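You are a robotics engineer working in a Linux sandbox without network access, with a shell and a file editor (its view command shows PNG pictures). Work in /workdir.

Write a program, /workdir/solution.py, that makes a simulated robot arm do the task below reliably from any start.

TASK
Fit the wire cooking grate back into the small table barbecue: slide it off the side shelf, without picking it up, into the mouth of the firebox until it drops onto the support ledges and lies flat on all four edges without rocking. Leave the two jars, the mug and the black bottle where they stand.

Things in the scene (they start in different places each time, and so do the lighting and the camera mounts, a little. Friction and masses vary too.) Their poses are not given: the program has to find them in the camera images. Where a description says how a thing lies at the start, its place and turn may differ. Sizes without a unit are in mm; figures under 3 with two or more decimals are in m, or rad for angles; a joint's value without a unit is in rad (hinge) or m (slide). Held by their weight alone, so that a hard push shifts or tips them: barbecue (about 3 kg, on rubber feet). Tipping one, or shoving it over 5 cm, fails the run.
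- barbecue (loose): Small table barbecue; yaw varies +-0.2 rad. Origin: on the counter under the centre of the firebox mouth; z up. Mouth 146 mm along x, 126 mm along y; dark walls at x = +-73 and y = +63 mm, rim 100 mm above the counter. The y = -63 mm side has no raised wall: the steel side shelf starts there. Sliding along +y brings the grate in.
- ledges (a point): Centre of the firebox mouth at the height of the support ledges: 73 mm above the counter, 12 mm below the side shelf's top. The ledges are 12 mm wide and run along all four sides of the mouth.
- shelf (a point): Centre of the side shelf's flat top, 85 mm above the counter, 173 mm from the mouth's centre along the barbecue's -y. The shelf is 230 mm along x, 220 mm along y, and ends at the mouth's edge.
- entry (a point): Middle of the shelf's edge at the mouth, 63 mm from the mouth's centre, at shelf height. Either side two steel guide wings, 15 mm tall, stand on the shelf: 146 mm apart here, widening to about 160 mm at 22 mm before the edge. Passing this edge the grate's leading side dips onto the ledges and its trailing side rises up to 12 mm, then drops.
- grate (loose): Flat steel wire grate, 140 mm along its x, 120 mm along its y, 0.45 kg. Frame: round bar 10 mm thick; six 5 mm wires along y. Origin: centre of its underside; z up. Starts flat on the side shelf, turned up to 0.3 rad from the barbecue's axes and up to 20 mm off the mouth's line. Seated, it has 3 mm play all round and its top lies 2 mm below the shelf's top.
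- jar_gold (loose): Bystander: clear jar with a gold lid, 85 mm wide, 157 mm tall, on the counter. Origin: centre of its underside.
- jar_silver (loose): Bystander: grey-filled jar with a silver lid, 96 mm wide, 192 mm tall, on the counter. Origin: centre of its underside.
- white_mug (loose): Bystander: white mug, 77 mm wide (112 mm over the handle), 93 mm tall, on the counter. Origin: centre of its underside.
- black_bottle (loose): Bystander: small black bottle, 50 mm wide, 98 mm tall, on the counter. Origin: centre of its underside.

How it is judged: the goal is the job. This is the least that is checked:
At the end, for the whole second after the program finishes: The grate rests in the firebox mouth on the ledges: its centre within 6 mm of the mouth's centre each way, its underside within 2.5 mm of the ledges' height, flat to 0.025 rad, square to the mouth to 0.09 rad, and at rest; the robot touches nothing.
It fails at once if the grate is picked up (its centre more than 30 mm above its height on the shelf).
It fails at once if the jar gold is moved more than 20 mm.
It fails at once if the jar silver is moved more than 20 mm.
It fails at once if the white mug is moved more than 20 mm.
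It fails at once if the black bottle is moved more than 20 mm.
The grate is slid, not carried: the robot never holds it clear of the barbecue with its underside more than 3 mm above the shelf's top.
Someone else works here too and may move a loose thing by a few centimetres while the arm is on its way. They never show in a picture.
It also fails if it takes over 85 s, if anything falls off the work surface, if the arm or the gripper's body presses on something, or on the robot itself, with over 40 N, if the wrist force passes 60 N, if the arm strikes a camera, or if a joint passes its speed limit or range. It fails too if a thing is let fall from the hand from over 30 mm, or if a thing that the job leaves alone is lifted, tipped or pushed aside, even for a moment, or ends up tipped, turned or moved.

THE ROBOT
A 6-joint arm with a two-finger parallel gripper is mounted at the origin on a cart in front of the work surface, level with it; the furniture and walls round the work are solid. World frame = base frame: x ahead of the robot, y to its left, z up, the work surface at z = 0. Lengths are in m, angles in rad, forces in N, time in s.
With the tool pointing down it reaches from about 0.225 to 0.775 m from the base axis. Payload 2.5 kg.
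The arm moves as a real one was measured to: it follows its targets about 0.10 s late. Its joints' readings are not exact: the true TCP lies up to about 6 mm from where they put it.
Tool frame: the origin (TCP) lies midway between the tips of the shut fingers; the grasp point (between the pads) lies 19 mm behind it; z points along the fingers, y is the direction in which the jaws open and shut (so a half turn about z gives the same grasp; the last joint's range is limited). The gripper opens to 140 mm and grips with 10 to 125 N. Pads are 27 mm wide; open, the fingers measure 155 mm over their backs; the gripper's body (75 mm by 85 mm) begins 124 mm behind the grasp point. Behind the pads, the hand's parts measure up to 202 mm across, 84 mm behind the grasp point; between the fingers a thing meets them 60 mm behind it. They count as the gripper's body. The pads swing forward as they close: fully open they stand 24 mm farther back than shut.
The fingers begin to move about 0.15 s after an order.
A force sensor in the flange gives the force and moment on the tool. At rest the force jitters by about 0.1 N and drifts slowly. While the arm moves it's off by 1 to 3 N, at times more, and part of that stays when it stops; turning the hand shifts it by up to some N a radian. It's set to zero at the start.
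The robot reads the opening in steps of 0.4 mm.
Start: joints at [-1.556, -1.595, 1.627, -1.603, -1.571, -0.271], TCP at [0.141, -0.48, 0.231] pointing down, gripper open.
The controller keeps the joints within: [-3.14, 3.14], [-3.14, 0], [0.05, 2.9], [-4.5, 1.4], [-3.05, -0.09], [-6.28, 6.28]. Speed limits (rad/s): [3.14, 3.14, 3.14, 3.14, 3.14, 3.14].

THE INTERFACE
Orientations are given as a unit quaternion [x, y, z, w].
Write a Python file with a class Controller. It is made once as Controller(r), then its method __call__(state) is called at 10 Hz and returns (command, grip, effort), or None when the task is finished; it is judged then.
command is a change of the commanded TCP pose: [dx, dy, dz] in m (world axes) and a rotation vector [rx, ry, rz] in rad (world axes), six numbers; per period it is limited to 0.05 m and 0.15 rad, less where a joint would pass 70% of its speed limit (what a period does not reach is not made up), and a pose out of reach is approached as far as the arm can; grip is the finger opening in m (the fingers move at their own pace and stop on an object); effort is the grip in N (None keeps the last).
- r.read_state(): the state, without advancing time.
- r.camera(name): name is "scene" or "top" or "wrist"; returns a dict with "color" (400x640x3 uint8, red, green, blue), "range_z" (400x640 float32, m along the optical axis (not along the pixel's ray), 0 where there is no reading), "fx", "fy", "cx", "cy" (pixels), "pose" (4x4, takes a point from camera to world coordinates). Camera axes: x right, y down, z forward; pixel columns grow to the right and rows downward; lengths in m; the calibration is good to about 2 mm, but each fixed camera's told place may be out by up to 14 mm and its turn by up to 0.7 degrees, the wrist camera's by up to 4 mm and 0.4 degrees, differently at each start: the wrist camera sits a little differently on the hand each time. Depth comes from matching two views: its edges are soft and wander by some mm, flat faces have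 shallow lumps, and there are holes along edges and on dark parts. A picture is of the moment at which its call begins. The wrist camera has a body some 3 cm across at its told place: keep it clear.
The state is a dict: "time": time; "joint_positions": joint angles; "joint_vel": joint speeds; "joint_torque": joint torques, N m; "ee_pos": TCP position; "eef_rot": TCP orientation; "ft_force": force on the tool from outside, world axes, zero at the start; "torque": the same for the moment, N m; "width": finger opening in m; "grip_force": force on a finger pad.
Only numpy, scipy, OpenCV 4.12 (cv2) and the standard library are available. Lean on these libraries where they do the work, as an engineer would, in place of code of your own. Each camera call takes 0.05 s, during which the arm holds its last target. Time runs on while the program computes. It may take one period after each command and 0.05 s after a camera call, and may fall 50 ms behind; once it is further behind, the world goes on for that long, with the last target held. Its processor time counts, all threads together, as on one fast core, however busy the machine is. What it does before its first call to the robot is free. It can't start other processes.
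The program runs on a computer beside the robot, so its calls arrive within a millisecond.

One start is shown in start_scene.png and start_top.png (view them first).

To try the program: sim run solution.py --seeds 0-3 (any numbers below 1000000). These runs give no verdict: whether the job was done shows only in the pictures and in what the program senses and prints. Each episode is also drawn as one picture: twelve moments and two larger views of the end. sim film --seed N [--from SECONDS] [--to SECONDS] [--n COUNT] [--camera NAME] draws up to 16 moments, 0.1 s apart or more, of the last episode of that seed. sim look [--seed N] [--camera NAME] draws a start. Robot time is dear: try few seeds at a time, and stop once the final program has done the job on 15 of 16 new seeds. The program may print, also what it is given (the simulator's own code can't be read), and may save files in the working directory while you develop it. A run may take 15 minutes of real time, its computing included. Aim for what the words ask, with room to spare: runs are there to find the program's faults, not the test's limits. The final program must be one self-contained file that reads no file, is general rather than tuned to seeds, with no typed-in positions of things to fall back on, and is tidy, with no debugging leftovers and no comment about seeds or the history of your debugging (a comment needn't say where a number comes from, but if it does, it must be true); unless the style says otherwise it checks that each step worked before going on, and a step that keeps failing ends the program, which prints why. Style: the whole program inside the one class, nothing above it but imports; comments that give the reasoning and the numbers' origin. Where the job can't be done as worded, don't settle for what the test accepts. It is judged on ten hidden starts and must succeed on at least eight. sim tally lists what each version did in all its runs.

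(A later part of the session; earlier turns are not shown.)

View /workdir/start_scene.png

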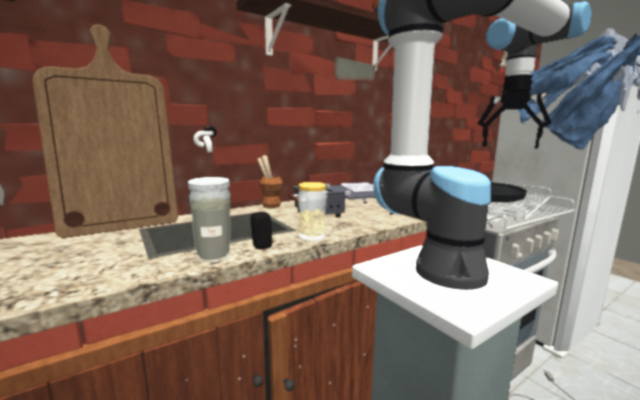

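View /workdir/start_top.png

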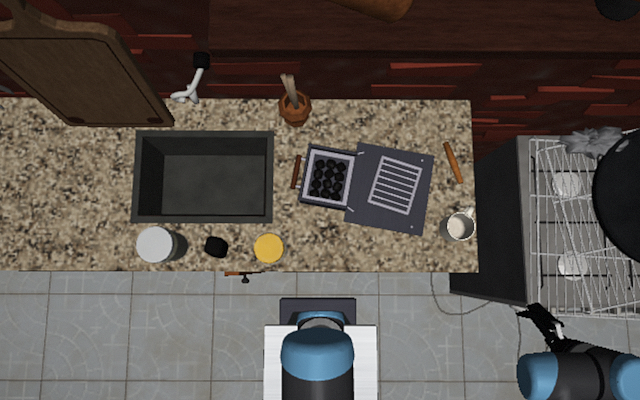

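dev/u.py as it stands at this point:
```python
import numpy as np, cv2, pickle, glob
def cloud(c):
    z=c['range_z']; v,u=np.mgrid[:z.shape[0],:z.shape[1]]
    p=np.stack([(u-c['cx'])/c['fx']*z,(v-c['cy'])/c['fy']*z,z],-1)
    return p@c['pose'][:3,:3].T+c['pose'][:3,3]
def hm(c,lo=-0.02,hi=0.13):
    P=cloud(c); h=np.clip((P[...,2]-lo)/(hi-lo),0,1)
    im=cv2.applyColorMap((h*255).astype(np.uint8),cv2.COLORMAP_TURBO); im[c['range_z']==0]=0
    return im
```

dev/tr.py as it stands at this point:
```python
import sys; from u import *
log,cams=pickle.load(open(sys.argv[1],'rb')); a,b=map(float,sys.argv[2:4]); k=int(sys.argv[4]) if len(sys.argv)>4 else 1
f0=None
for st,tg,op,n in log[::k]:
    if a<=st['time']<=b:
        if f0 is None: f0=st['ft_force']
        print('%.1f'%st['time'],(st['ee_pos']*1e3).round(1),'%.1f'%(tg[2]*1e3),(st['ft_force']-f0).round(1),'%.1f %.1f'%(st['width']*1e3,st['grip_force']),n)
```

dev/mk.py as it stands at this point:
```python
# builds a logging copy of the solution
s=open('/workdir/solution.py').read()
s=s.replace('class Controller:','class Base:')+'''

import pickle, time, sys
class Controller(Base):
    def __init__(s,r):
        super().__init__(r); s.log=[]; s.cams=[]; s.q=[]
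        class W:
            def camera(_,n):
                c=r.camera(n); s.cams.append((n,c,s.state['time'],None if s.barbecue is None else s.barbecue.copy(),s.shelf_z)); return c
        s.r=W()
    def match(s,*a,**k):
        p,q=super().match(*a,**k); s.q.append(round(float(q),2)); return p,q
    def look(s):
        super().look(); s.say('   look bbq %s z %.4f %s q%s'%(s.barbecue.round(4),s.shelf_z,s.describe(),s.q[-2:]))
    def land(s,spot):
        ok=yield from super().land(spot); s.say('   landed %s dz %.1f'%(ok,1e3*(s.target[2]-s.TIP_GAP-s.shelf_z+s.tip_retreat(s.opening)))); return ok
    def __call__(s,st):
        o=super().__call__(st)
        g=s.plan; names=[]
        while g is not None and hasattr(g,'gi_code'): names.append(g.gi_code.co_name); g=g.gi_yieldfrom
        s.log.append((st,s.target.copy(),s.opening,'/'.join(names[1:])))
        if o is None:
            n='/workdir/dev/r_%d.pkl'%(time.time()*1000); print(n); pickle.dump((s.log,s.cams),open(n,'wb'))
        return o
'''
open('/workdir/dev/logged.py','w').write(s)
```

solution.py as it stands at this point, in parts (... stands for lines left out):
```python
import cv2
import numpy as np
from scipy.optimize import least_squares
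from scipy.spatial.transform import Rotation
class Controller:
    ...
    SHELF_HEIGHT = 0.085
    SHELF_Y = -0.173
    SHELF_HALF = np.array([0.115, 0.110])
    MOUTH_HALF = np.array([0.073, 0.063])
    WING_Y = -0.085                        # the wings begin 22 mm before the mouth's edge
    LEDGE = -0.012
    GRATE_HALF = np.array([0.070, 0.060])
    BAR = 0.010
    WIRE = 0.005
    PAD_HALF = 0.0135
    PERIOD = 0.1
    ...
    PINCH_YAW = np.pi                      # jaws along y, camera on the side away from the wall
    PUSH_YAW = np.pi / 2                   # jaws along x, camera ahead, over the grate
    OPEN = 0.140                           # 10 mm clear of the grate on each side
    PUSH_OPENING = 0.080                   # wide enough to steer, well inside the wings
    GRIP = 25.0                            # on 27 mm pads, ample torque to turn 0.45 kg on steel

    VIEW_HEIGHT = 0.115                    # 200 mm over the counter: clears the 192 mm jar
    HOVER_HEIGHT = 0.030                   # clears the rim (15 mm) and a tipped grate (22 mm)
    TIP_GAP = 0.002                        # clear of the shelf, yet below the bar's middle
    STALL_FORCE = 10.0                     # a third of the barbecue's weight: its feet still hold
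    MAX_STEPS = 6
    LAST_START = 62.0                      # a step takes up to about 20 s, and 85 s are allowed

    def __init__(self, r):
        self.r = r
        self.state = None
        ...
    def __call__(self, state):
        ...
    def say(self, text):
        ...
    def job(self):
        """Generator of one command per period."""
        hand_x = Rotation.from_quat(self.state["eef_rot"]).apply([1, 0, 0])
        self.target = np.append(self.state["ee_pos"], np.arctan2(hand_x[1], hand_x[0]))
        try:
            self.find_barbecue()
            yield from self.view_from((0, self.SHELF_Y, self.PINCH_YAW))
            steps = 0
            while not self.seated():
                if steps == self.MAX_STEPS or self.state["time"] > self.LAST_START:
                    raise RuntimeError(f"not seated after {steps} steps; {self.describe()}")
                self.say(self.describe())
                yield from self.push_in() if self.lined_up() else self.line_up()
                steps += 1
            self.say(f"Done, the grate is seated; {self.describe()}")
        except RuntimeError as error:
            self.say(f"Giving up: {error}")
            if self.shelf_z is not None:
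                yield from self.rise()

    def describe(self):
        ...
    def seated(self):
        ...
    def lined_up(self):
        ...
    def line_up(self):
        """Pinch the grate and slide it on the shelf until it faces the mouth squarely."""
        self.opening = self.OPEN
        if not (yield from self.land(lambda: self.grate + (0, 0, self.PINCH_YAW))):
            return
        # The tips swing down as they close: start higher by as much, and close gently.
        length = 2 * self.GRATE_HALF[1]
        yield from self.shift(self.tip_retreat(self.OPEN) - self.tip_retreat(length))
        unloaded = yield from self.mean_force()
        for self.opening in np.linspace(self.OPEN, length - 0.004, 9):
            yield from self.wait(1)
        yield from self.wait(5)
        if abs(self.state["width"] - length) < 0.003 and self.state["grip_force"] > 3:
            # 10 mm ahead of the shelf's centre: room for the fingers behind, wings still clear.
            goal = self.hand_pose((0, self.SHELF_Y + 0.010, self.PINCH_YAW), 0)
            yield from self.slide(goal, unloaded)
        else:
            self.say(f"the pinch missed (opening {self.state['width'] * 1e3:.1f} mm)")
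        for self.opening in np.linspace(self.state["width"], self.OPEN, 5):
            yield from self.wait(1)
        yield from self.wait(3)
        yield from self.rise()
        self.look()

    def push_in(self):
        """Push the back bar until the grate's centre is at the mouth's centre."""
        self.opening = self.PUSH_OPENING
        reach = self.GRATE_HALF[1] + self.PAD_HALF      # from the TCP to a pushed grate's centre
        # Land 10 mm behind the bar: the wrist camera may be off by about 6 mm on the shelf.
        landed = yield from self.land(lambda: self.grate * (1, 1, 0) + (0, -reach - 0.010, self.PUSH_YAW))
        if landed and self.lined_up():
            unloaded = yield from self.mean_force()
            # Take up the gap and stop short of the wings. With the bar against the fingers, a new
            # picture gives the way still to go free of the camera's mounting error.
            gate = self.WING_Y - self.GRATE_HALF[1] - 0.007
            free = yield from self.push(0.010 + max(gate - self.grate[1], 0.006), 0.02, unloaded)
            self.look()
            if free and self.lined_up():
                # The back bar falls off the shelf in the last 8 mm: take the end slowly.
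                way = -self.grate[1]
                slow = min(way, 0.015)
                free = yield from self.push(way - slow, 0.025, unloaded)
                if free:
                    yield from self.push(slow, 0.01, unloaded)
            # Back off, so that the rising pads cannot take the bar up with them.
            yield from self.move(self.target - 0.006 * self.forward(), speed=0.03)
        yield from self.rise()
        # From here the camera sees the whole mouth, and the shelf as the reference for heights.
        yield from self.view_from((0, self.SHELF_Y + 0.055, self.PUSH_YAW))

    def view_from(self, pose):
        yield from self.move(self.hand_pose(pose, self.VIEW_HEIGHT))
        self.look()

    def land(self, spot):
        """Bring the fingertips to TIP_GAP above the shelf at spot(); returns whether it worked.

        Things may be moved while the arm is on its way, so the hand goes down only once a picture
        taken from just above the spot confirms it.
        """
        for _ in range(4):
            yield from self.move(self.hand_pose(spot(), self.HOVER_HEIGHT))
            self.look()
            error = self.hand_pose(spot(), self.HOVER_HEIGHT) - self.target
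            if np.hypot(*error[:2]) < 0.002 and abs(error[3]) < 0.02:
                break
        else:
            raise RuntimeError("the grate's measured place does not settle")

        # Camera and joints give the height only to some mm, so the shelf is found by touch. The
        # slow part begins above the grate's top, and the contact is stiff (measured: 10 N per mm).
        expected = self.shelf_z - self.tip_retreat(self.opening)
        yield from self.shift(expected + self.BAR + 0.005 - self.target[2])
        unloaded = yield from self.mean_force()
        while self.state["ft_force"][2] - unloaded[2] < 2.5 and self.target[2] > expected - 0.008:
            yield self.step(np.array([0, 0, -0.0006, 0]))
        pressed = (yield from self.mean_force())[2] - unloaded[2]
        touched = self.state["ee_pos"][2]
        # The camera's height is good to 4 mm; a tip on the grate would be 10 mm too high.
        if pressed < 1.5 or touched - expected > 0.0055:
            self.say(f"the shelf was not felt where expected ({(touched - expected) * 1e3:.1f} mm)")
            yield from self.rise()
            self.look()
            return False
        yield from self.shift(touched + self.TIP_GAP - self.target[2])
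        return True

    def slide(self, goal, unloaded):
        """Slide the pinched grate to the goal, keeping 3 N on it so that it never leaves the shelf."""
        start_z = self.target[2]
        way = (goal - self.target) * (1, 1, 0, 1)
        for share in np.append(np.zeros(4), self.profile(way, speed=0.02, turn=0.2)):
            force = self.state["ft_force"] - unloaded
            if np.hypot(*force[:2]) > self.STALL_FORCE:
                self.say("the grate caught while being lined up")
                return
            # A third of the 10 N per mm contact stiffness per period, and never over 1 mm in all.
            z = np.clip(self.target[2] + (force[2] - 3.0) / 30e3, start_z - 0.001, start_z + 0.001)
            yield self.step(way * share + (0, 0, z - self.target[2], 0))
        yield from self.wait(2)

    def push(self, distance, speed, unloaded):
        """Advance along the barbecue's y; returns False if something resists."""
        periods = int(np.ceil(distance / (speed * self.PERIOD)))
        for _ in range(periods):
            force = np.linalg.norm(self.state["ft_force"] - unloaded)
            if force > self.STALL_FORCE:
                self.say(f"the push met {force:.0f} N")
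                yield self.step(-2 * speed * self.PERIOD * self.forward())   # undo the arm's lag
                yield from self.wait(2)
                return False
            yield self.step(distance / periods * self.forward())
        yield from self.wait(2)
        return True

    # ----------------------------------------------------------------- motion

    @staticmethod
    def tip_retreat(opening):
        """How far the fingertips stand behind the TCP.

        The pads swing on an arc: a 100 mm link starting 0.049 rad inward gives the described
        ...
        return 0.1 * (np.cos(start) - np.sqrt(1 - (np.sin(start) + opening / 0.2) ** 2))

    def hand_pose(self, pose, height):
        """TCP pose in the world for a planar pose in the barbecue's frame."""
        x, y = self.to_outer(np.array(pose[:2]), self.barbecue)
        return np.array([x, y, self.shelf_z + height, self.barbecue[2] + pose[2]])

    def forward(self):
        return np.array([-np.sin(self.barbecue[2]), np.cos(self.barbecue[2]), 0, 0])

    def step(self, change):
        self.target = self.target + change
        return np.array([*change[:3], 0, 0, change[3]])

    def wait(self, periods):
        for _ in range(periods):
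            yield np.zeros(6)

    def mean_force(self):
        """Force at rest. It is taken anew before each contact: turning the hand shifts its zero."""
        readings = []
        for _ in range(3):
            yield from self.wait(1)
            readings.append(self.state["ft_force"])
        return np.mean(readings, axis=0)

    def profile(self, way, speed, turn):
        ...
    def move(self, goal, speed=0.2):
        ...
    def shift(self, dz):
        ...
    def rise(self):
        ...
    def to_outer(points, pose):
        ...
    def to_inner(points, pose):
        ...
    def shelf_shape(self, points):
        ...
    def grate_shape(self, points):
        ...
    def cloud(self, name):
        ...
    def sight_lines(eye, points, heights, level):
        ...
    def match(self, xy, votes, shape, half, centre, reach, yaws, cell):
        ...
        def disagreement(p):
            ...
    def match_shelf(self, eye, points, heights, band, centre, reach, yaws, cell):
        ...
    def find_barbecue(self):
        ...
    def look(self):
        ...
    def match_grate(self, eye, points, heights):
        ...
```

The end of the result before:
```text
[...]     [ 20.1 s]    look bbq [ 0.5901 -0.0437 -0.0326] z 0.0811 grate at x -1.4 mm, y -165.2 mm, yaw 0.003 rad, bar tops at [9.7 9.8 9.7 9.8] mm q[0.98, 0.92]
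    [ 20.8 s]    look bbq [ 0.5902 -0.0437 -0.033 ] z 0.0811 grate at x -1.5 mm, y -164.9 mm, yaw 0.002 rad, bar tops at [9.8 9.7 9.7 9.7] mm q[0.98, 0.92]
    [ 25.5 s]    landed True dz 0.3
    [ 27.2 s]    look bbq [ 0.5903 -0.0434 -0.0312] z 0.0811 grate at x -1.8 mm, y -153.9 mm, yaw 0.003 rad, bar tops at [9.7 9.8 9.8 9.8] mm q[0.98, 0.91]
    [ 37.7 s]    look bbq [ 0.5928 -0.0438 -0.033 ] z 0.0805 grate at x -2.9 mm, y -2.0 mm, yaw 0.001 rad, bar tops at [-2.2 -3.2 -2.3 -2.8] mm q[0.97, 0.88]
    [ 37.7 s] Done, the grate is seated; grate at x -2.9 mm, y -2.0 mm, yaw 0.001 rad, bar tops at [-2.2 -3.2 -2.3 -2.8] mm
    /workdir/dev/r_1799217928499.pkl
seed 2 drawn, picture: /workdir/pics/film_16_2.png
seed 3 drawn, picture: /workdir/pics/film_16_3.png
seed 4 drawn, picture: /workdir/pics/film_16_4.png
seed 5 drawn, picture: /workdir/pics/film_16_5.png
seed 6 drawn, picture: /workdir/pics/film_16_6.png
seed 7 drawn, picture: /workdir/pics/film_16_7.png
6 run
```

```bash
cd /workdir; python3 - <<'E'
s=open('solution.py').read()
def rep(a,b):
    global s
    assert s.count(a)==1,a
    s=s.replace(a,b)
a=s.index('    def push_in(self):'); b=s.index('    def slide(self')
s=s[:a]+'''    def push_in(self):
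        """Push the back bar until the grate's centre is at the mouth's centre."""
        self.opening = self.PUSH_OPENING
        gap = 0.010                        # the wrist camera may be off by about 6 mm on the shelf
        behind = self.GRATE_HALF[1] + self.PAD_HALF + gap
        landed = yield from self.land(lambda: self.grate * (1, 1, 0) + (0, -behind, self.PUSH_YAW))
        if landed and self.lined_up():
            unloaded = yield from self.mean_force()
            # Take up the gap and stop 7 mm short of the wings. With the bar against the fingers, a
            # new picture gives the way still to go free of the camera's mounting error.
            gate = self.WING_Y - self.GRATE_HALF[1] - 0.007
            way = np.array([0, gap + max(gate - self.grate[1], 0.006)])
            free = yield from self.push(way, 0.02, unloaded)
            self.look()
            if free and self.lined_up():
                # The back bar rolls off the shelf in the last 8 mm: take the last 15 mm slowly.
                way = -self.grate[:2]
                slow = 0.015 / max(way[1], 0.015)
                if (yield from self.push(way * (1 - slow), 0.025, unloaded)):
                    yield from self.push(way * slow, 0.01, unloaded)
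            # Back off, so that the rising pads cannot take the bar up with them.
            yield from self.move(self.target + self.along_shelf((0, -0.006)), speed=0.03)
        yield from self.rise()
        # From here the camera sees the whole mouth, and the shelf as the reference for heights.
        yield from self.view_from((0, self.SHELF_Y + 0.055, self.PUSH_YAW))

    def view_from(self, pose):
        yield from self.move(self.hand_pose(pose, self.VIEW_HEIGHT))
        self.look()

    def land(self, spot):
        """Bring the fingertips to TIP_GAP above the shelf at spot(); returns whether it worked.

        Things may be moved while the arm is on its way, so the spot is confirmed by a picture from
        just above it, and by another once the fingers are down.
        """
        def still_there(tolerance):
            self.look()
            error = self.hand_pose(spot(), 0) - self.target
            return np.hypot(*error[:2]) + self.GRATE_HALF[1] * abs(error[3]) < tolerance

        for _ in range(4):
            yield from self.move(self.hand_pose(spot(), self.HOVER_HEIGHT))
            if still_there(0.0025):
                break
        else:
            raise RuntimeError("the grate's measured place does not settle")

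        # The camera gives the height only to about 5 mm, so the shelf is found by touch, slowly
        # because the contact is stiff (measured: 10 N per mm), and starting above the grate's top.
        expected = self.shelf_z - self.tip_retreat(self.opening)
        yield from self.shift(expected + self.BAR + 0.007 - self.target[2])
        unloaded = yield from self.mean_force()
        while self.state["ft_force"][2] - unloaded[2] < 2.5 and self.target[2] > expected - 0.009:
            yield self.step(np.array([0, 0, -0.0006, 0]))
        pressed = (yield from self.mean_force())[2] - unloaded[2]
        touched = self.state["ee_pos"][2]
        yield from self.shift(touched + self.TIP_GAP - self.target[2])
        if pressed < 1.5 or touched > expected + 0.009:
            self.say("the shelf was not felt where it was seen")
        elif not still_there(0.005):
            self.say("the grate has moved under the hand")
        else:
            return True
        yield from self.rise()
        self.look()
        return False

'''+s[b:]
a=s.index('    def push(self'); b=s.index('    # ----------------------------------------------------------------- motion')
s=s[:a]+'''    def push(self, way, speed, unloaded):
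        """Advance by way (x, y in the barbecue's axes); returns False if something resists."""
        periods = int(np.ceil(np.linalg.norm(way) / (speed * self.PERIOD)))
        change = self.along_shelf(way) / max(periods, 1)
        for _ in range(periods):
            force = np.linalg.norm(self.state["ft_force"] - unloaded)
            if force > self.STALL_FORCE:
                self.say(f"the push met {force:.0f} N")
                yield self.step(-2 * change)             # take back what the arm's lag has in store
                yield from self.wait(2)
                return False
            yield self.step(change)
        yield from self.wait(2)
        return True

'''+s[b:]
rep('''    def forward(self):
        return np.array([-np.sin(self.barbecue[2]), np.cos(self.barbecue[2]), 0, 0])
''','''    def along_shelf(self, way):
        """Change of the TCP pose for a way given in the barbecue's axes."""
        return np.array([*self.to_outer(np.array(way), (0, 0, self.barbecue[2])), 0, 0])
''')
open('solution.py','w').write(s)
s=open('dev/mk.py').read()
s=s.replace("        if o is None:\n","        if o is None:\n            s.r.camera('top')\n")
s+='''
# fault injection
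base=s.replace('class Controller(Base):','class Logged(Base):')
open('/workdir/dev/f_jam.py','w').write(base+"""
class Controller(Logged):
    # first push is made without lining up, so the grate meets the wings askew
    n=0
    def lined_up(s): return True if s.n==0 else super().lined_up()
    def push(s,way,speed,u):
        return (yield from super().push(way*(0,1) if s.n==0 else way,speed,u))
    def push_in(s):
        yield from super().push_in(); s.n+=1
""")
open('/workdir/dev/f_half.py','w').write(base+"""
class Controller(Logged):
    # first push stops while the grate is tipped
    n=0
    def push(s,way,speed,u):
        if speed==0.025 and s.n==0:
            s.n=1; yield from super().push(way-(0,0.012),speed,u); return False
        return (yield from super().push(way,speed,u))
""")
open('/workdir/dev/f_miss.py','w').write(base+"""
class Controller(Logged):
    # the first two looks are 14 mm out, as if the grate were moved during the descent
    k=0
    def look(s):
        super().look(); s.k+=1
        if s.k<=2: s.grate=s.grate+(0,0.014,0)
""")
'''
open('dev/mk.py','w').write(s)
E
python3 dev/mk.py; (sim run dev/f_jam.py --seeds 4; sim run dev/f_half.py --seeds 5; sim run dev/f_miss.py --seeds 3) | cut -c1-190
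```

```text
seed 4: ran (48.43 s, 1.58 s of it while the program computed)
  peaks (forces smoothed over 0.04 s; joint_speed as a share of its limit): {'wrist_N': 15.34, 'joint_speed': 0.45}
  printed:
    [  5.5 s]    look bbq [0.4571 0.0306 0.0955] z 0.0773 grate at x 20.6 mm, y -179.7 mm, yaw -0.291 rad, bar tops at [9.7 9.6 9.6 9.5] mm q[0.96, 0.91]
    [  5.5 s] grate at x 20.6 mm, y -179.7 mm, yaw -0.291 rad, bar tops at [9.7 9.6 9.6 9.5] mm
    [  7.7 s]    look bbq [0.4541 0.0311 0.0935] z 0.0780 grate at x 20.0 mm, y -179.6 mm, yaw -0.287 rad, bar tops at [9.7 9.6 9.7 9.7] mm q[0.98, 0.92]
    [  8.4 s]    look bbq [0.4541 0.0309 0.0937] z 0.0780 grate at x 20.0 mm, y -179.4 mm, yaw -0.288 rad, bar tops at [9.8 9.7 9.7 9.8] mm q[0.98, 0.91]
    [ 11.2 s] the shelf was not felt where it was seen
    [ 12.0 s]    look bbq [0.454  0.0309 0.0938] z 0.0780 grate at x 20.1 mm, y -179.4 mm, yaw -0.287 rad, bar tops at [9.8 9.7 9.8 9.8] mm q[0.98, 0.92]
    [ 12.0 s]    landed False dz 34.2
    [ 13.8 s]    look bbq [0.457  0.0326 0.0905] z 0.0770 grate at x 20.2 mm, y -180.4 mm, yaw -0.283 rad, bar tops at [9.7 9.5 9.5 9.7] mm q[0.96, 0.9]
    [ 13.8 s] grate at x 20.2 mm, y -180.4 mm, yaw -0.283 rad, bar tops at [9.7 9.5 9.5 9.7] mm
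    [ 15.8 s]    look bbq [0.4564 0.0293 0.0938] z 0.0775 grate at x 20.6 mm, y -179.3 mm, yaw -0.289 rad, bar tops at [9.8 9.5 9.8 9.7] mm q[0.98, 0.93]
    [ 20.2 s]    look bbq [0.4561 0.0293 0.0952] z 0.0776 grate at x 20.4 mm, y -179.4 mm, yaw -0.289 rad, bar tops at [9.8 9.5 9.7 9.7] mm q[0.98, 0.91]
    [ 20.2 s]    landed True dz 5.0
    [ 27.4 s]    look bbq [0.457  0.0296 0.0945] z 0.0774 grate at x -0.3 mm, y -164.6 mm, yaw -0.000 rad, bar tops at [9.8 9.6 9.7 9.8] mm q[0.98, 0.91]
    [ 27.4 s] grate at x -0.3 mm, y -164.6 mm, yaw -0.000 rad, bar tops at [9.8 9.6 9.7 9.8] mm
    [ 29.7 s]    look bbq [0.4541 0.0315 0.0949] z 0.0778 grate at x -0.8 mm, y -165.1 mm, yaw -0.001 rad, bar tops at [9.7 9.7 9.8 9.7] mm q[0.98, 0.92]
    [ 30.4 s]    look bbq [0.4543 0.0311 0.0937] z 0.0778 grate at x -0.8 mm, y -164.5 mm, yaw 0.001 rad, bar tops at [9.8 9.7 9.7 9.7] mm q[0.98, 0.92]
    [ 34.6 s]    look bbq [0.4545 0.0319 0.0926] z 0.0779 grate at x -0.8 mm, y -165.4 mm, yaw 0.002 rad, bar tops at [9.8 9.8 9.8 9.7] mm q[0.98, 0.92]
    [ 34.6 s]    landed True dz 3.7
    [ 36.6 s]    look bbq [0.4548 0.0314 0.0941] z 0.0778 grate at x -1.3 mm, y -151.9 mm, yaw 0.006 rad, bar tops at [9.7 9.7 9.7 9.8] mm q[0.98, 0.91]
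    [ 46.9 s]    look bbq [0.4568 0.0322 0.0931] z 0.0769 grate at x -2.7 mm, y -2.2 mm, yaw -0.001 rad, bar tops at [-2.1 -2.9 -2.2 -2.9] mm q[0.97, 0.89]
    [ 46.9 s] Done, the grate is seated; grate at x -2.7 mm, y -2.2 mm, yaw -0.001 rad, bar tops at [-2.1 -2.9 -2.2 -2.9] mm
    /workdir/dev/r_1799218034042.pkl
seed 4 drawn, picture: /workdir/pics/film_17_4.png
1 run
seed 5: ran (48.52 s, 1.32 s of it while the program computed)
  peaks (forces smoothed over 0.04 s; joint_speed as a share of its limit): {'wrist_N': 11.17, 'joint_speed': 0.4}
  printed:
    [  5.2 s]    look bbq [ 0.6478 -0.0596 -0.0696] z 0.0777 grate at x -17.2 mm, y -180.3 mm, yaw -0.271 rad, bar tops at [9.6 9.6 9.7 9.7] mm q[0.97, 0.91]
    [  5.2 s] grate at x -17.2 mm, y -180.3 mm, yaw -0.271 rad, bar tops at [9.6 9.6 9.7 9.7] mm
    [  6.5 s]    look bbq [ 0.6475 -0.0589 -0.0685] z 0.0779 grate at x -17.3 mm, y -180.6 mm, yaw -0.275 rad, bar tops at [9.7 9.6 9.7 9.7] mm q[0.98, 0.92]
    [ 11.2 s]    look bbq [ 0.6476 -0.0592 -0.0698] z 0.0782 grate at x -17.3 mm, y -180.5 mm, yaw -0.273 rad, bar tops at [9.8 9.6 9.7 9.8] mm q[0.98, 0.91]
    [ 11.2 s]    landed True dz 3.7
    [ 18.3 s]    look bbq [ 0.6481 -0.06   -0.0711] z 0.0779 grate at x -0.8 mm, y -162.5 mm, yaw -0.002 rad, bar tops at [9.7 9.7 9.7 9.7] mm q[0.98, 0.91]
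    [ 18.3 s] grate at x -0.8 mm, y -162.5 mm, yaw -0.002 rad, bar tops at [9.7 9.7 9.7 9.7] mm
    [ 20.5 s]    look bbq [ 0.6492 -0.057  -0.0704] z 0.0785 grate at x -1.3 mm, y -163.1 mm, yaw -0.002 rad, bar tops at [9.8 9.8 9.8 9.7] mm q[0.98, 0.92]
    [ 25.0 s]    look bbq [ 0.6488 -0.0574 -0.0683] z 0.0786 grate at x -1.3 mm, y -162.8 mm, yaw -0.005 rad, bar tops at [9.8 9.8 9.7 9.8] mm q[0.98, 0.92]
    [ 25.0 s]    landed True dz 2.8
    [ 26.8 s]    look bbq [ 0.6491 -0.0573 -0.0685] z 0.0784 grate at x -1.3 mm, y -152.9 mm, yaw -0.005 rad, bar tops at [9.8 9.7 9.8 9.8] mm q[0.98, 0.91]
    [ 35.0 s]    look bbq [ 0.6507 -0.0569 -0.071 ] z 0.0773 grate at x -1.5 mm, y -28.5 mm, yaw 0.002 rad, bar tops at [ 4.6  1.4 11.6 -3.3] mm q[0.96, 0.88]
    [ 35.0 s] grate at x -1.5 mm, y -28.5 mm, yaw 0.002 rad, bar tops at [ 4.6  1.4 11.6 -3.3] mm
    [ 36.1 s]    look bbq [ 0.6503 -0.0566 -0.0663] z 0.0775 grate at x -1.2 mm, y -29.4 mm, yaw 0.001 rad, bar tops at [ 2.8  2.2 11.4 -3.2] mm q[0.98, 0.89]
    [ 40.3 s]    look bbq [ 0.6507 -0.0568 -0.0693] z 0.0776 grate at x -1.6 mm, y -29.7 mm, yaw 0.004 rad, bar tops at [ 2.7  2.1 11.5 -3.3] mm q[0.98, 0.89]
    [ 40.3 s]    landed True dz 3.9
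    [ 41.8 s]    look bbq [ 0.6516 -0.0564 -0.0743] z 0.0775 grate at x -2.2 mm, y -23.4 mm, yaw 0.011 rad, bar tops at [ 2.1  1.6 10.5 -3.3] mm q[0.98, 0.88]
    [ 47.0 s]    look bbq [ 0.6507 -0.0568 -0.0714] z 0.0773 grate at x -0.8 mm, y -2.0 mm, yaw 0.003 rad, bar tops at [-2.4 -3.  -2.2 -2.8] mm q[0.97, 0.89]
    [ 47.0 s] Done, the grate is seated; grate at x -0.8 mm, y -2.0 mm, yaw 0.003 rad, bar tops at [-2.4 -3.  -2.2 -2.8] mm
    /workdir/dev/r_1799218070430.pkl
seed 5 drawn, picture: /workdir/pics/film_18_5.png
1 run
seed 3: ran (46.56 s, 1.46 s of it while the program computed)
  peaks (forces smoothed over 0.04 s; joint_speed as a share of its limit): {'wrist_N': 9.4, 'joint_speed': 0.4}
  printed:
    [  5.5 s]    look bbq [ 0.5747 -0.0274  0.0515] z 0.0812 grate at x -15.8 mm, y -180.1 mm, yaw -0.202 rad, bar tops at [9.6 9.6 9.7 9.6] mm q[0.97, 0.9]
    [  5.5 s] grate at x -15.8 mm, y -166.1 mm, yaw -0.202 rad, bar tops at [9.6 9.6 9.7 9.6] mm
    [  6.7 s]    look bbq [ 0.5739 -0.0273  0.0535] z 0.0814 grate at x -15.7 mm, y -180.0 mm, yaw -0.204 rad, bar tops at [9.7 9.6 9.7 9.7] mm q[0.98, 0.92]
    [ 10.7 s]    look bbq [ 0.5739 -0.0272  0.053 ] z 0.0816 grate at x -15.7 mm, y -180.1 mm, yaw -0.206 rad, bar tops at [9.8 9.6 9.7 9.7] mm q[0.98, 0.91]
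    [ 10.7 s] the grate has moved under the hand
    [ 12.0 s]    look bbq [ 0.5739 -0.0274  0.0537] z 0.0814 grate at x -15.6 mm, y -179.8 mm, yaw -0.205 rad, bar tops at [9.8 9.6 9.7 9.7] mm q[0.98, 0.91]
    [ 12.0 s]    landed False dz 52.1
    [ 12.0 s] grate at x -15.6 mm, y -179.8 mm, yaw -0.205 rad, bar tops at [9.8 9.6 9.7 9.7] mm
    [ 12.7 s]    look bbq [ 0.5737 -0.0273  0.0532] z 0.0815 grate at x -15.6 mm, y -180.0 mm, yaw -0.205 rad, bar tops at [9.7 9.7 9.8 9.7] mm q[0.98, 0.92]
    [ 17.9 s]    look bbq [ 0.5736 -0.0273  0.0534] z 0.0817 grate at x -15.8 mm, y -180.0 mm, yaw -0.205 rad, bar tops at [9.8 9.6 9.7 9.7] mm q[0.98, 0.91]
    [ 17.9 s]    landed True dz 0.4
    [ 24.6 s]    look bbq [ 0.5748 -0.0277  0.0522] z 0.0814 grate at x -1.4 mm, y -164.0 mm, yaw 0.000 rad, bar tops at [9.7 9.5 9.8 9.7] mm q[0.98, 0.91]
    [ 24.6 s] grate at x -1.4 mm, y -164.0 mm, yaw 0.000 rad, bar tops at [9.7 9.5 9.8 9.7] mm
    [ 26.9 s]    look bbq [ 0.571  -0.0266  0.0531] z 0.0819 grate at x -1.7 mm, y -164.3 mm, yaw -0.001 rad, bar tops at [9.8 9.8 9.6 9.7] mm q[0.98, 0.92]
    [ 27.6 s]    look bbq [ 0.571  -0.0267  0.0532] z 0.0819 grate at x -1.7 mm, y -164.0 mm, yaw -0.002 rad, bar tops at [9.8 9.8 9.6 9.8] mm q[0.98, 0.92]
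    [ 32.6 s]    look bbq [ 0.5712 -0.0263  0.0522] z 0.0820 grate at x -1.6 mm, y -164.7 mm, yaw 0.000 rad, bar tops at [9.8 9.7 9.8 9.8] mm q[0.98, 0.92]
    [ 32.6 s]    landed True dz -0.5
    [ 34.5 s]    look bbq [ 0.5715 -0.0263  0.0524] z 0.0818 grate at x -1.9 mm, y -152.8 mm, yaw 0.001 rad, bar tops at [9.7 9.8 9.7 9.8] mm q[0.98, 0.91]
    [ 45.1 s]    look bbq [ 0.5725 -0.0258  0.0533] z 0.0809 grate at x -2.0 mm, y -2.1 mm, yaw -0.000 rad, bar tops at [-2.3 -3.2 -2.3 -3.1] mm q[0.98, 0.91]
    [ 45.1 s] Done, the grate is seated; grate at x -2.0 mm, y -2.1 mm, yaw -0.000 rad, bar tops at [-2.3 -3.2 -2.3 -3.1] mm
    /workdir/dev/r_1799218105365.pkl
seed 3 drawn, picture: /workdir/pics/film_19_3.png
1 run
```

```bash
cd /workdir; sim run dev/f_jam.py --seeds 2 | cut -c1-190; sim film --seed 2 --from 10 --to 50 --n 16 --camera wrist
```

```text
seed 2: ran (56.74 s, 1.89 s of it while the program computed)
  peaks (forces smoothed over 0.04 s; joint_speed as a share of its limit): {'wrist_N': 12.54, 'joint_speed': 0.43}
  printed:
    [  5.3 s]    look bbq [ 0.5884 -0.017   0.0193] z 0.0789 grate at x 19.4 mm, y -182.3 mm, yaw 0.032 rad, bar tops at [9.7 9.4 9.6 9.6] mm q[0.96, 0.9]
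    [  5.3 s] grate at x 19.4 mm, y -182.3 mm, yaw 0.032 rad, bar tops at [9.7 9.4 9.6 9.6] mm
    [  7.6 s]    look bbq [ 0.5836 -0.0207  0.0183] z 0.0798 grate at x 18.8 mm, y -182.4 mm, yaw 0.034 rad, bar tops at [9.8 9.7 9.7 9.8] mm q[0.98, 0.93]
    [  8.3 s]    look bbq [ 0.5835 -0.0207  0.0188] z 0.0798 grate at x 18.7 mm, y -182.4 mm, yaw 0.033 rad, bar tops at [9.6 9.7 9.7 9.8] mm q[0.98, 0.91]
    [ 12.9 s]    look bbq [ 0.5833 -0.0209  0.0188] z 0.0800 grate at x 18.7 mm, y -182.3 mm, yaw 0.034 rad, bar tops at [9.8 9.7 9.7 9.8] mm q[0.99, 0.92]
    [ 12.9 s]    landed True dz 1.5
    [ 15.7 s]    look bbq [ 0.5836 -0.0205  0.0197] z 0.0797 grate at x 20.7 mm, y -156.4 mm, yaw -0.004 rad, bar tops at [9.7 9.8 9.8 9.8] mm q[0.98, 0.91]
    [ 16.6 s] the push met 11 N
    [ 20.0 s]    look bbq [ 0.5853 -0.0178  0.0235] z 0.0785 grate at x 20.8 mm, y -144.4 mm, yaw -0.024 rad, bar tops at [9.6 9.5 9.5 9.5] mm q[0.95, 0.9]
    [ 20.0 s] grate at x 20.8 mm, y -144.4 mm, yaw -0.024 rad, bar tops at [9.6 9.5 9.5 9.5] mm
    [ 22.3 s]    look bbq [ 0.5884 -0.0158  0.0259] z 0.0790 grate at x 20.9 mm, y -144.0 mm, yaw -0.029 rad, bar tops at [9.7 9.6 9.7 9.6] mm q[0.98, 0.93]
    [ 22.9 s]    look bbq [ 0.5887 -0.016   0.0244] z 0.0790 grate at x 20.9 mm, y -143.7 mm, yaw -0.027 rad, bar tops at [9.8 9.5 9.8 9.7] mm q[0.98, 0.92]
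    [ 27.7 s]    look bbq [ 0.5886 -0.0163  0.0246] z 0.0792 grate at x 20.9 mm, y -143.8 mm, yaw -0.025 rad, bar tops at [9.8 9.6 9.8 9.7] mm q[0.99, 0.91]
    [ 27.7 s]    landed True dz 2.9
    [ 35.0 s]    look bbq [ 0.5885 -0.0155  0.0232] z 0.0791 grate at x 0.2 mm, y -164.1 mm, yaw 0.001 rad, bar tops at [9.8 9.7 9.7 9.7] mm q[0.98, 0.92]
    [ 35.0 s] grate at x 0.2 mm, y -164.1 mm, yaw 0.001 rad, bar tops at [9.8 9.7 9.7 9.7] mm
    [ 37.3 s]    look bbq [ 0.5834 -0.0186  0.0248] z 0.0797 grate at x -0.3 mm, y -164.2 mm, yaw 0.001 rad, bar tops at [9.7 9.7 9.8 9.8] mm q[0.98, 0.93]
    [ 38.0 s]    look bbq [ 0.5834 -0.0179  0.0249] z 0.0797 grate at x -0.3 mm, y -164.6 mm, yaw -0.001 rad, bar tops at [9.7 9.8 9.7 9.7] mm q[0.98, 0.92]
    [ 42.6 s]    look bbq [ 0.5832 -0.018   0.0253] z 0.0798 grate at x -0.4 mm, y -164.9 mm, yaw -0.001 rad, bar tops at [9.7 9.7 9.8 9.7] mm q[0.98, 0.92]
    [ 42.6 s]    landed True dz 1.6
    [ 44.5 s]    look bbq [ 0.5836 -0.0184  0.0251] z 0.0797 grate at x -0.4 mm, y -155.5 mm, yaw -0.002 rad, bar tops at [9.8 9.8 9.7 9.7] mm q[0.98, 0.91]
    [ 55.2 s]    look bbq [ 0.5853 -0.0181  0.0248] z 0.0785 grate at x -1.4 mm, y -1.1 mm, yaw 0.000 rad, bar tops at [-2.2 -3.1 -2.2 -2.9] mm q[0.97, 0.92]
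    [ 55.2 s] Done, the grate is seated; grate at x -1.4 mm, y -1.1 mm, yaw 0.000 rad, bar tops at [-2.2 -3.1 -2.2 -2.9] mm
    /workdir/dev/r_1799218161679.pkl
seed 2 drawn, picture: /workdir/pics/film_20_2.png
1 run
picture: /workdir/pics/part_0_2.png
```

View /workdir/pics/part_0_2.png

```bash
cd /workdir/dev; cat > fs.py <<'E'
from u import *
for f in sorted(glob.glob('r_*.pkl')):
    log,cams=pickle.load(open(f,'rb')); base=None; mp=0; ms=0; zs=[]
    for st,tg,op,n in log:
        if n in('push_in/mean_force/wait','line_up/mean_force/wait'): base=st['ft_force']
        if n=='push_in/push': mp=max(mp,np.linalg.norm(st['ft_force']-base))
        if n=='line_up/slide': ms=max(ms,np.hypot(*(st['ft_force']-base)[:2])); zs.append((st['ft_force']-base)[2])
    print(f,'push %.1f slide %.1f  Fz %.1f..%.1f'%(mp,ms,min(zs),max(zs)))
E
python3 fs.py; python3 tr.py r_1799218161679.pkl 15.7 17.6
```

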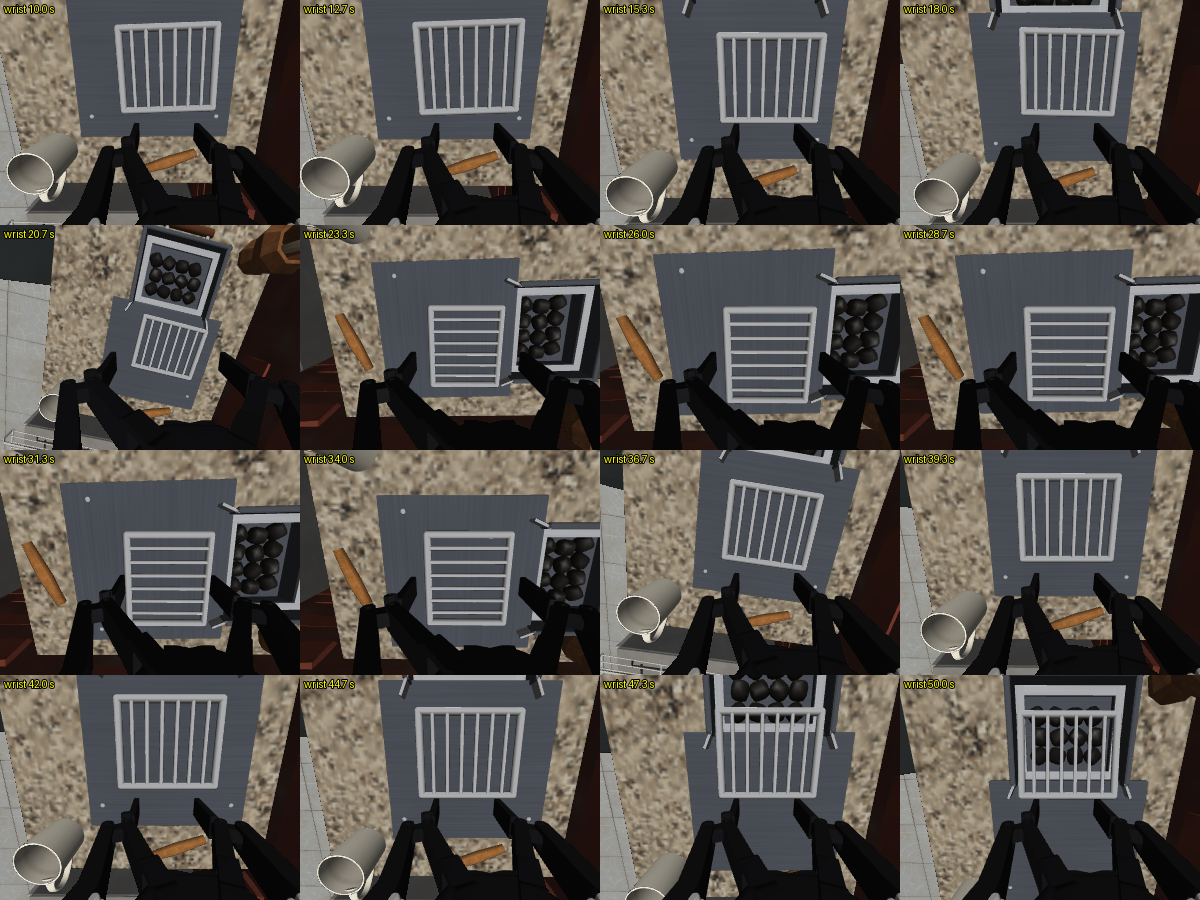

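```text
r_1799217804247.pkl push 3.0 slide 2.5  Fz 2.3..7.5
r_1799217806602.pkl push 3.2 slide 2.6  Fz 2.7..7.5
r_1799217896157.pkl push 2.4 slide 2.1  Fz 2.6..6.9
r_1799217897131.pkl push 3.1 slide 2.6  Fz 2.5..7.6
r_1799217898496.pkl push 2.4 slide 1.6  Fz 2.8..6.7
r_1799217901186.pkl push 3.0 slide 2.3  Fz 2.5..8.5
r_1799217927393.pkl push 2.7 slide 2.8  Fz 2.6..7.9
r_1799217928499.pkl push 2.5 slide 2.3  Fz 2.6..7.5
r_1799218034042.pkl push 0.0 slide 2.2  Fz 2.5..8.9
r_1799218070430.pkl push 0.0 slide 1.7  Fz 2.7..6.7
r_1799218105365.pkl push 2.3 slide 2.3  Fz 2.3..8.3
r_1799218161679.pkl push 0.0 slide 2.1  Fz 2.7..6.3
15.7 [ 606.4 -246.1   77.2] 77.2 [0. 0. 0.] 80.1 0.3 push_in/push_in/push/push
16.0 [ 606.4 -245.5   77.2] 77.2 [-0.1 -0.7  0.4] 80.1 0.4 push_in/push_in/push/push
16.1 [ 606.4 -243.3   77.2] 77.2 [-0.3 -0.1 -0.1] 80.1 0.4 push_in/push_in/push/push
16.2 [ 606.3 -240.9   77.2] 77.2 [ 0.6 -0.7  0.2] 80.1 0.4 push_in/push_in/push/push
16.3 [ 606.3 -238.4   77.2] 77.2 [0.2 0.1 0.2] 80.1 0.4 push_in/push_in/push/push
16.4 [ 606.2 -235.9   77.2] 77.2 [ 0.1 -0.  -0.1] 80.1 0.4 push_in/push_in/push/push
16.5 [ 606.  -234.    77.3] 77.2 [-0.9 -6.6 -0.8] 80.1 3.5 push_in/push_in/push/push
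16.6 [ 605.8 -232.5   77.3] 77.2 [-1.9 -9.5 -1.3] 80.1 5.1 push_in/push_in/push/push
16.7 [ 605.8 -231.5   77.3] 77.2 [-1.6 -4.3 -0.8] 80.1 2.5 push_in/push_in/push/push/wait
16.8 [ 606.1 -233.1   77.2] 77.2 [0.1 0.5 0.2] 80.1 0.0 push_in/push_in/push/push/wait
16.9 [ 606.1 -233.6   77.2] 77.2 [-0.3  0.7  0.2] 80.1 0.0 push_in/push_in/move
17.0 [ 606.2 -233.8   77.2] 77.2 [ 0.1  0.8 -0.4] 80.1 0.0 push_in/push_in/move
17.1 [ 606.2 -234.9   77.2] 77.2 [-0.2  1.3 -0.3] 80.1 0.0 push_in/push_in/move
17.2 [ 606.2 -236.8   77.2] 77.2 [ 0.1  1.7 -0.1] 80.1 0.0 push_in/push_in/move
17.3 [ 606.3 -238.6   77.2] 77.2 [-0.2  1.6  0.1] 80.1 0.0 push_in/push_in/move/wait
17.4 [ 606.3 -239.4   77.1] 77.2 [-0.1  1.2 -0.1] 80.1 0.0 push_in/push_in/move/wait
17.5 [ 606.3 -239.6   77.2] 77.2 [ 0.1  1.4 -0.4] 80.1 0.0 push_in/push_in/move/wait
```

```bash
cd /workdir; python3 - <<'E'
s=open('solution.py').read()
def rep(a,b):
    global s
    assert s.count(a)==1,a
    s=s.replace(a,b)
rep("    STALL_FORCE = 10.0                     # a third of the barbecue's weight: its feet still hold","    STALL_FORCE = 7.0                      # measured: sliding takes 3 N, 11 N shifts the barbecue")
rep("                yield from self.push_in() if self.lined_up() else self.line_up()\n","""                if self.lined_up():
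                    yield from self.push_in()
                else:
                    yield from self.line_up()
""")
rep("""        # The tips swing down as they close: start higher by as much, and close gently.
""","""        # The tips swing down as they close: start higher by as much, and close 3 mm per period.
""")
rep("""        for self.opening in np.linspace(self.OPEN, length - 0.004, 9):
            yield from self.wait(1)
        yield from self.wait(5)
""","""        yield from self.set_opening(length - 0.004)
""")
rep("""        for self.opening in np.linspace(self.state["width"], self.OPEN, 5):
            yield from self.wait(1)
        yield from self.wait(3)
""","""        yield from self.set_opening(self.OPEN)
""")
rep("start higher by as much, and close 3 mm per period.","start higher by as much.")
rep('''    def mean_force(self):''','''    def set_opening(self, opening):
        """Move the fingers gently, 3 mm per period, then wait out their delay."""
        for step in np.linspace(self.opening, opening, int(abs(opening - self.opening) / 0.003) + 2)[1:]:
            self.opening = step
            yield from self.wait(1)
        yield from self.wait(5)

    def mean_force(self):''')
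rep("""            # A third of the 10 N per mm contact stiffness per period, and never over 1 mm in all.
""","""            # At 10 N per mm this removes a third of the force error per period; 1 mm at most in all.
""")
rep("""        way = (goal - self.target) * (1, 1, 0, 1)
        for share""","""        way = (goal - self.target) * (1, 1, 0, 1)
        # Four periods on the spot first let the force settle.
        for share""")
open('solution.py','w').write(s)
E
sim run solution.py --seeds 100-107 | cut -c1-170
```

```text
seed 100: ran (40.58 s, 1.18 s of it while the program computed)
  peaks (forces smoothed over 0.04 s; joint_speed as a share of its limit): {'wrist_N': 20.29, 'joint_speed': 0.4}
  printed:
    [  5.5 s] grate at x -9.6 mm, y -176.3 mm, yaw -0.013 rad, bar tops at [9.6 9.5 9.8 9.6] mm
    [ 18.7 s] grate at x -0.5 mm, y -164.6 mm, yaw -0.001 rad, bar tops at [9.7 9.6 9.8 9.7] mm
    [ 39.1 s] Done, the grate is seated; grate at x -1.5 mm, y -1.9 mm, yaw -0.001 rad, bar tops at [-2.3 -3.1 -2.3 -3. ] mm
seed 101: ran (40.46 s, 1.16 s of it while the program computed)
  peaks (forces smoothed over 0.04 s; joint_speed as a share of its limit): {'wrist_N': 15.51, 'joint_speed': 0.4}
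  printed:
    [  5.5 s] grate at x -7.8 mm, y -174.1 mm, yaw -0.082 rad, bar tops at [9.7 9.6 9.6 9.8] mm
    [ 18.6 s] grate at x -0.8 mm, y -164.1 mm, yaw 0.002 rad, bar tops at [9.7 9.6 9.8 9.7] mm
    [ 39.0 s] Done, the grate is seated; grate at x -2.6 mm, y -2.1 mm, yaw 0.001 rad, bar tops at [-2.3 -3.1 -2.4 -3. ] mm
seed 102: ran (39.28 s, 1.07 s of it while the program computed)
  peaks (forces smoothed over 0.04 s; joint_speed as a share of its limit): {'wrist_N': 15.24, 'joint_speed': 0.4}
  printed:
    [  5.5 s] grate at x 19.9 mm, y -174.0 mm, yaw 0.190 rad, bar tops at [9.7 9.6 9.5 9.8] mm
    [ 18.4 s] grate at x 0.2 mm, y -165.7 mm, yaw 0.001 rad, bar tops at [9.7 9.7 9.7 9.7] mm
    [ 37.8 s] Done, the grate is seated; grate at x -2.2 mm, y -1.9 mm, yaw 0.000 rad, bar tops at [-2.1 -3.1 -2.2 -2.8] mm
seed 103: ran (40.8 s, 1.1 s of it while the program computed)
  peaks (forces smoothed over 0.04 s; joint_speed as a share of its limit): {'wrist_N': 10.4, 'joint_speed': 0.4}
  printed:
    [  5.3 s] grate at x -18.1 mm, y -184.2 mm, yaw -0.051 rad, bar tops at [9.7 9.6 9.6 9.8] mm
    [ 19.3 s] grate at x -1.5 mm, y -162.5 mm, yaw -0.001 rad, bar tops at [9.7 9.6 9.8 9.7] mm
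    [ 39.3 s] Done, the grate is seated; grate at x -2.4 mm, y -1.5 mm, yaw -0.001 rad, bar tops at [-2.2 -2.9 -2.2 -2.9] mm
seed 104: ran (41.0 s, 1.2 s of it while the program computed)
  peaks (forces smoothed over 0.04 s; joint_speed as a share of its limit): {'wrist_N': 13.09, 'joint_speed': 0.4}
  printed:
    [  5.5 s] grate at x -4.5 mm, y -182.0 mm, yaw 0.071 rad, bar tops at [9.6 9.5 9.6 9.6] mm
    [ 19.0 s] grate at x -0.5 mm, y -165.4 mm, yaw 0.001 rad, bar tops at [9.7 9.6 9.6 9.7] mm
    [ 39.6 s] Done, the grate is seated; grate at x -2.3 mm, y -2.2 mm, yaw 0.003 rad, bar tops at [-2.2 -2.9 -2.2 -2.8] mm
seed 105: ran (40.15 s, 1.0 s of it while the program computed)
  peaks (forces smoothed over 0.04 s; joint_speed as a share of its limit): {'wrist_N': 12.62, 'joint_speed': 0.4}
  printed:
    [  5.3 s] grate at x -2.5 mm, y -176.9 mm, yaw 0.250 rad, bar tops at [9.8 9.6 9.7 9.7] mm
    [ 19.3 s] grate at x -1.9 mm, y -161.6 mm, yaw 0.003 rad, bar tops at [9.7 9.6 9.7 9.7] mm
    [ 38.7 s] Done, the grate is seated; grate at x -2.8 mm, y -1.9 mm, yaw 0.004 rad, bar tops at [-2.1 -3.  -2.4 -2.7] mm
seed 106: ran (41.53 s, 1.12 s of it while the program computed)
  peaks (forces smoothed over 0.04 s; joint_speed as a share of its limit): {'wrist_N': 13.4, 'joint_speed': 0.39}
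  printed:
    [  5.3 s] grate at x 19.3 mm, y -183.3 mm, yaw -0.185 rad, bar tops at [9.8 9.6 9.7 9.7] mm
    [ 19.7 s] grate at x -0.9 mm, y -164.4 mm, yaw -0.002 rad, bar tops at [9.7 9.7 9.7 9.7] mm
    [ 40.1 s] Done, the grate is seated; grate at x -1.5 mm, y -1.1 mm, yaw 0.000 rad, bar tops at [-2.4 -3.1 -2.4 -2.9] mm
seed 107: ran (41.14 s, 1.14 s of it while the program computed)
  peaks (forces smoothed over 0.04 s; joint_speed as a share of its limit): {'wrist_N': 14.71, 'joint_speed': 0.4}
  printed:
    [  5.5 s] grate at x 0.4 mm, y -183.9 mm, yaw 0.292 rad, bar tops at [9.7 9.5 9.6 9.5] mm
    [ 19.6 s] grate at x 0.4 mm, y -163.8 mm, yaw 0.002 rad, bar tops at [9.8 9.6 9.6 9.6] mm
    [ 39.7 s] Done, the grate is seated; grate at x -2.6 mm, y -2.5 mm, yaw 0.001 rad, bar tops at [-2.3 -3.1 -2.3 -2.9] mm
seed 100 drawn, picture: /workdir/pics/film_28_100.png
seed 101 drawn, picture: /workdir/pics/film_28_101.png
seed 102 drawn, picture: /workdir/pics/film_28_102.png
seed 103 drawn, picture: /workdir/pics/film_28_103.png
seed 104 drawn, picture: /workdir/pics/film_28_104.png
seed 105 drawn, picture: /workdir/pics/film_28_105.png
seed 106 drawn, picture: /workdir/pics/film_28_106.png
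seed 107 drawn, picture: /workdir/pics/film_28_107.png
8 run
```

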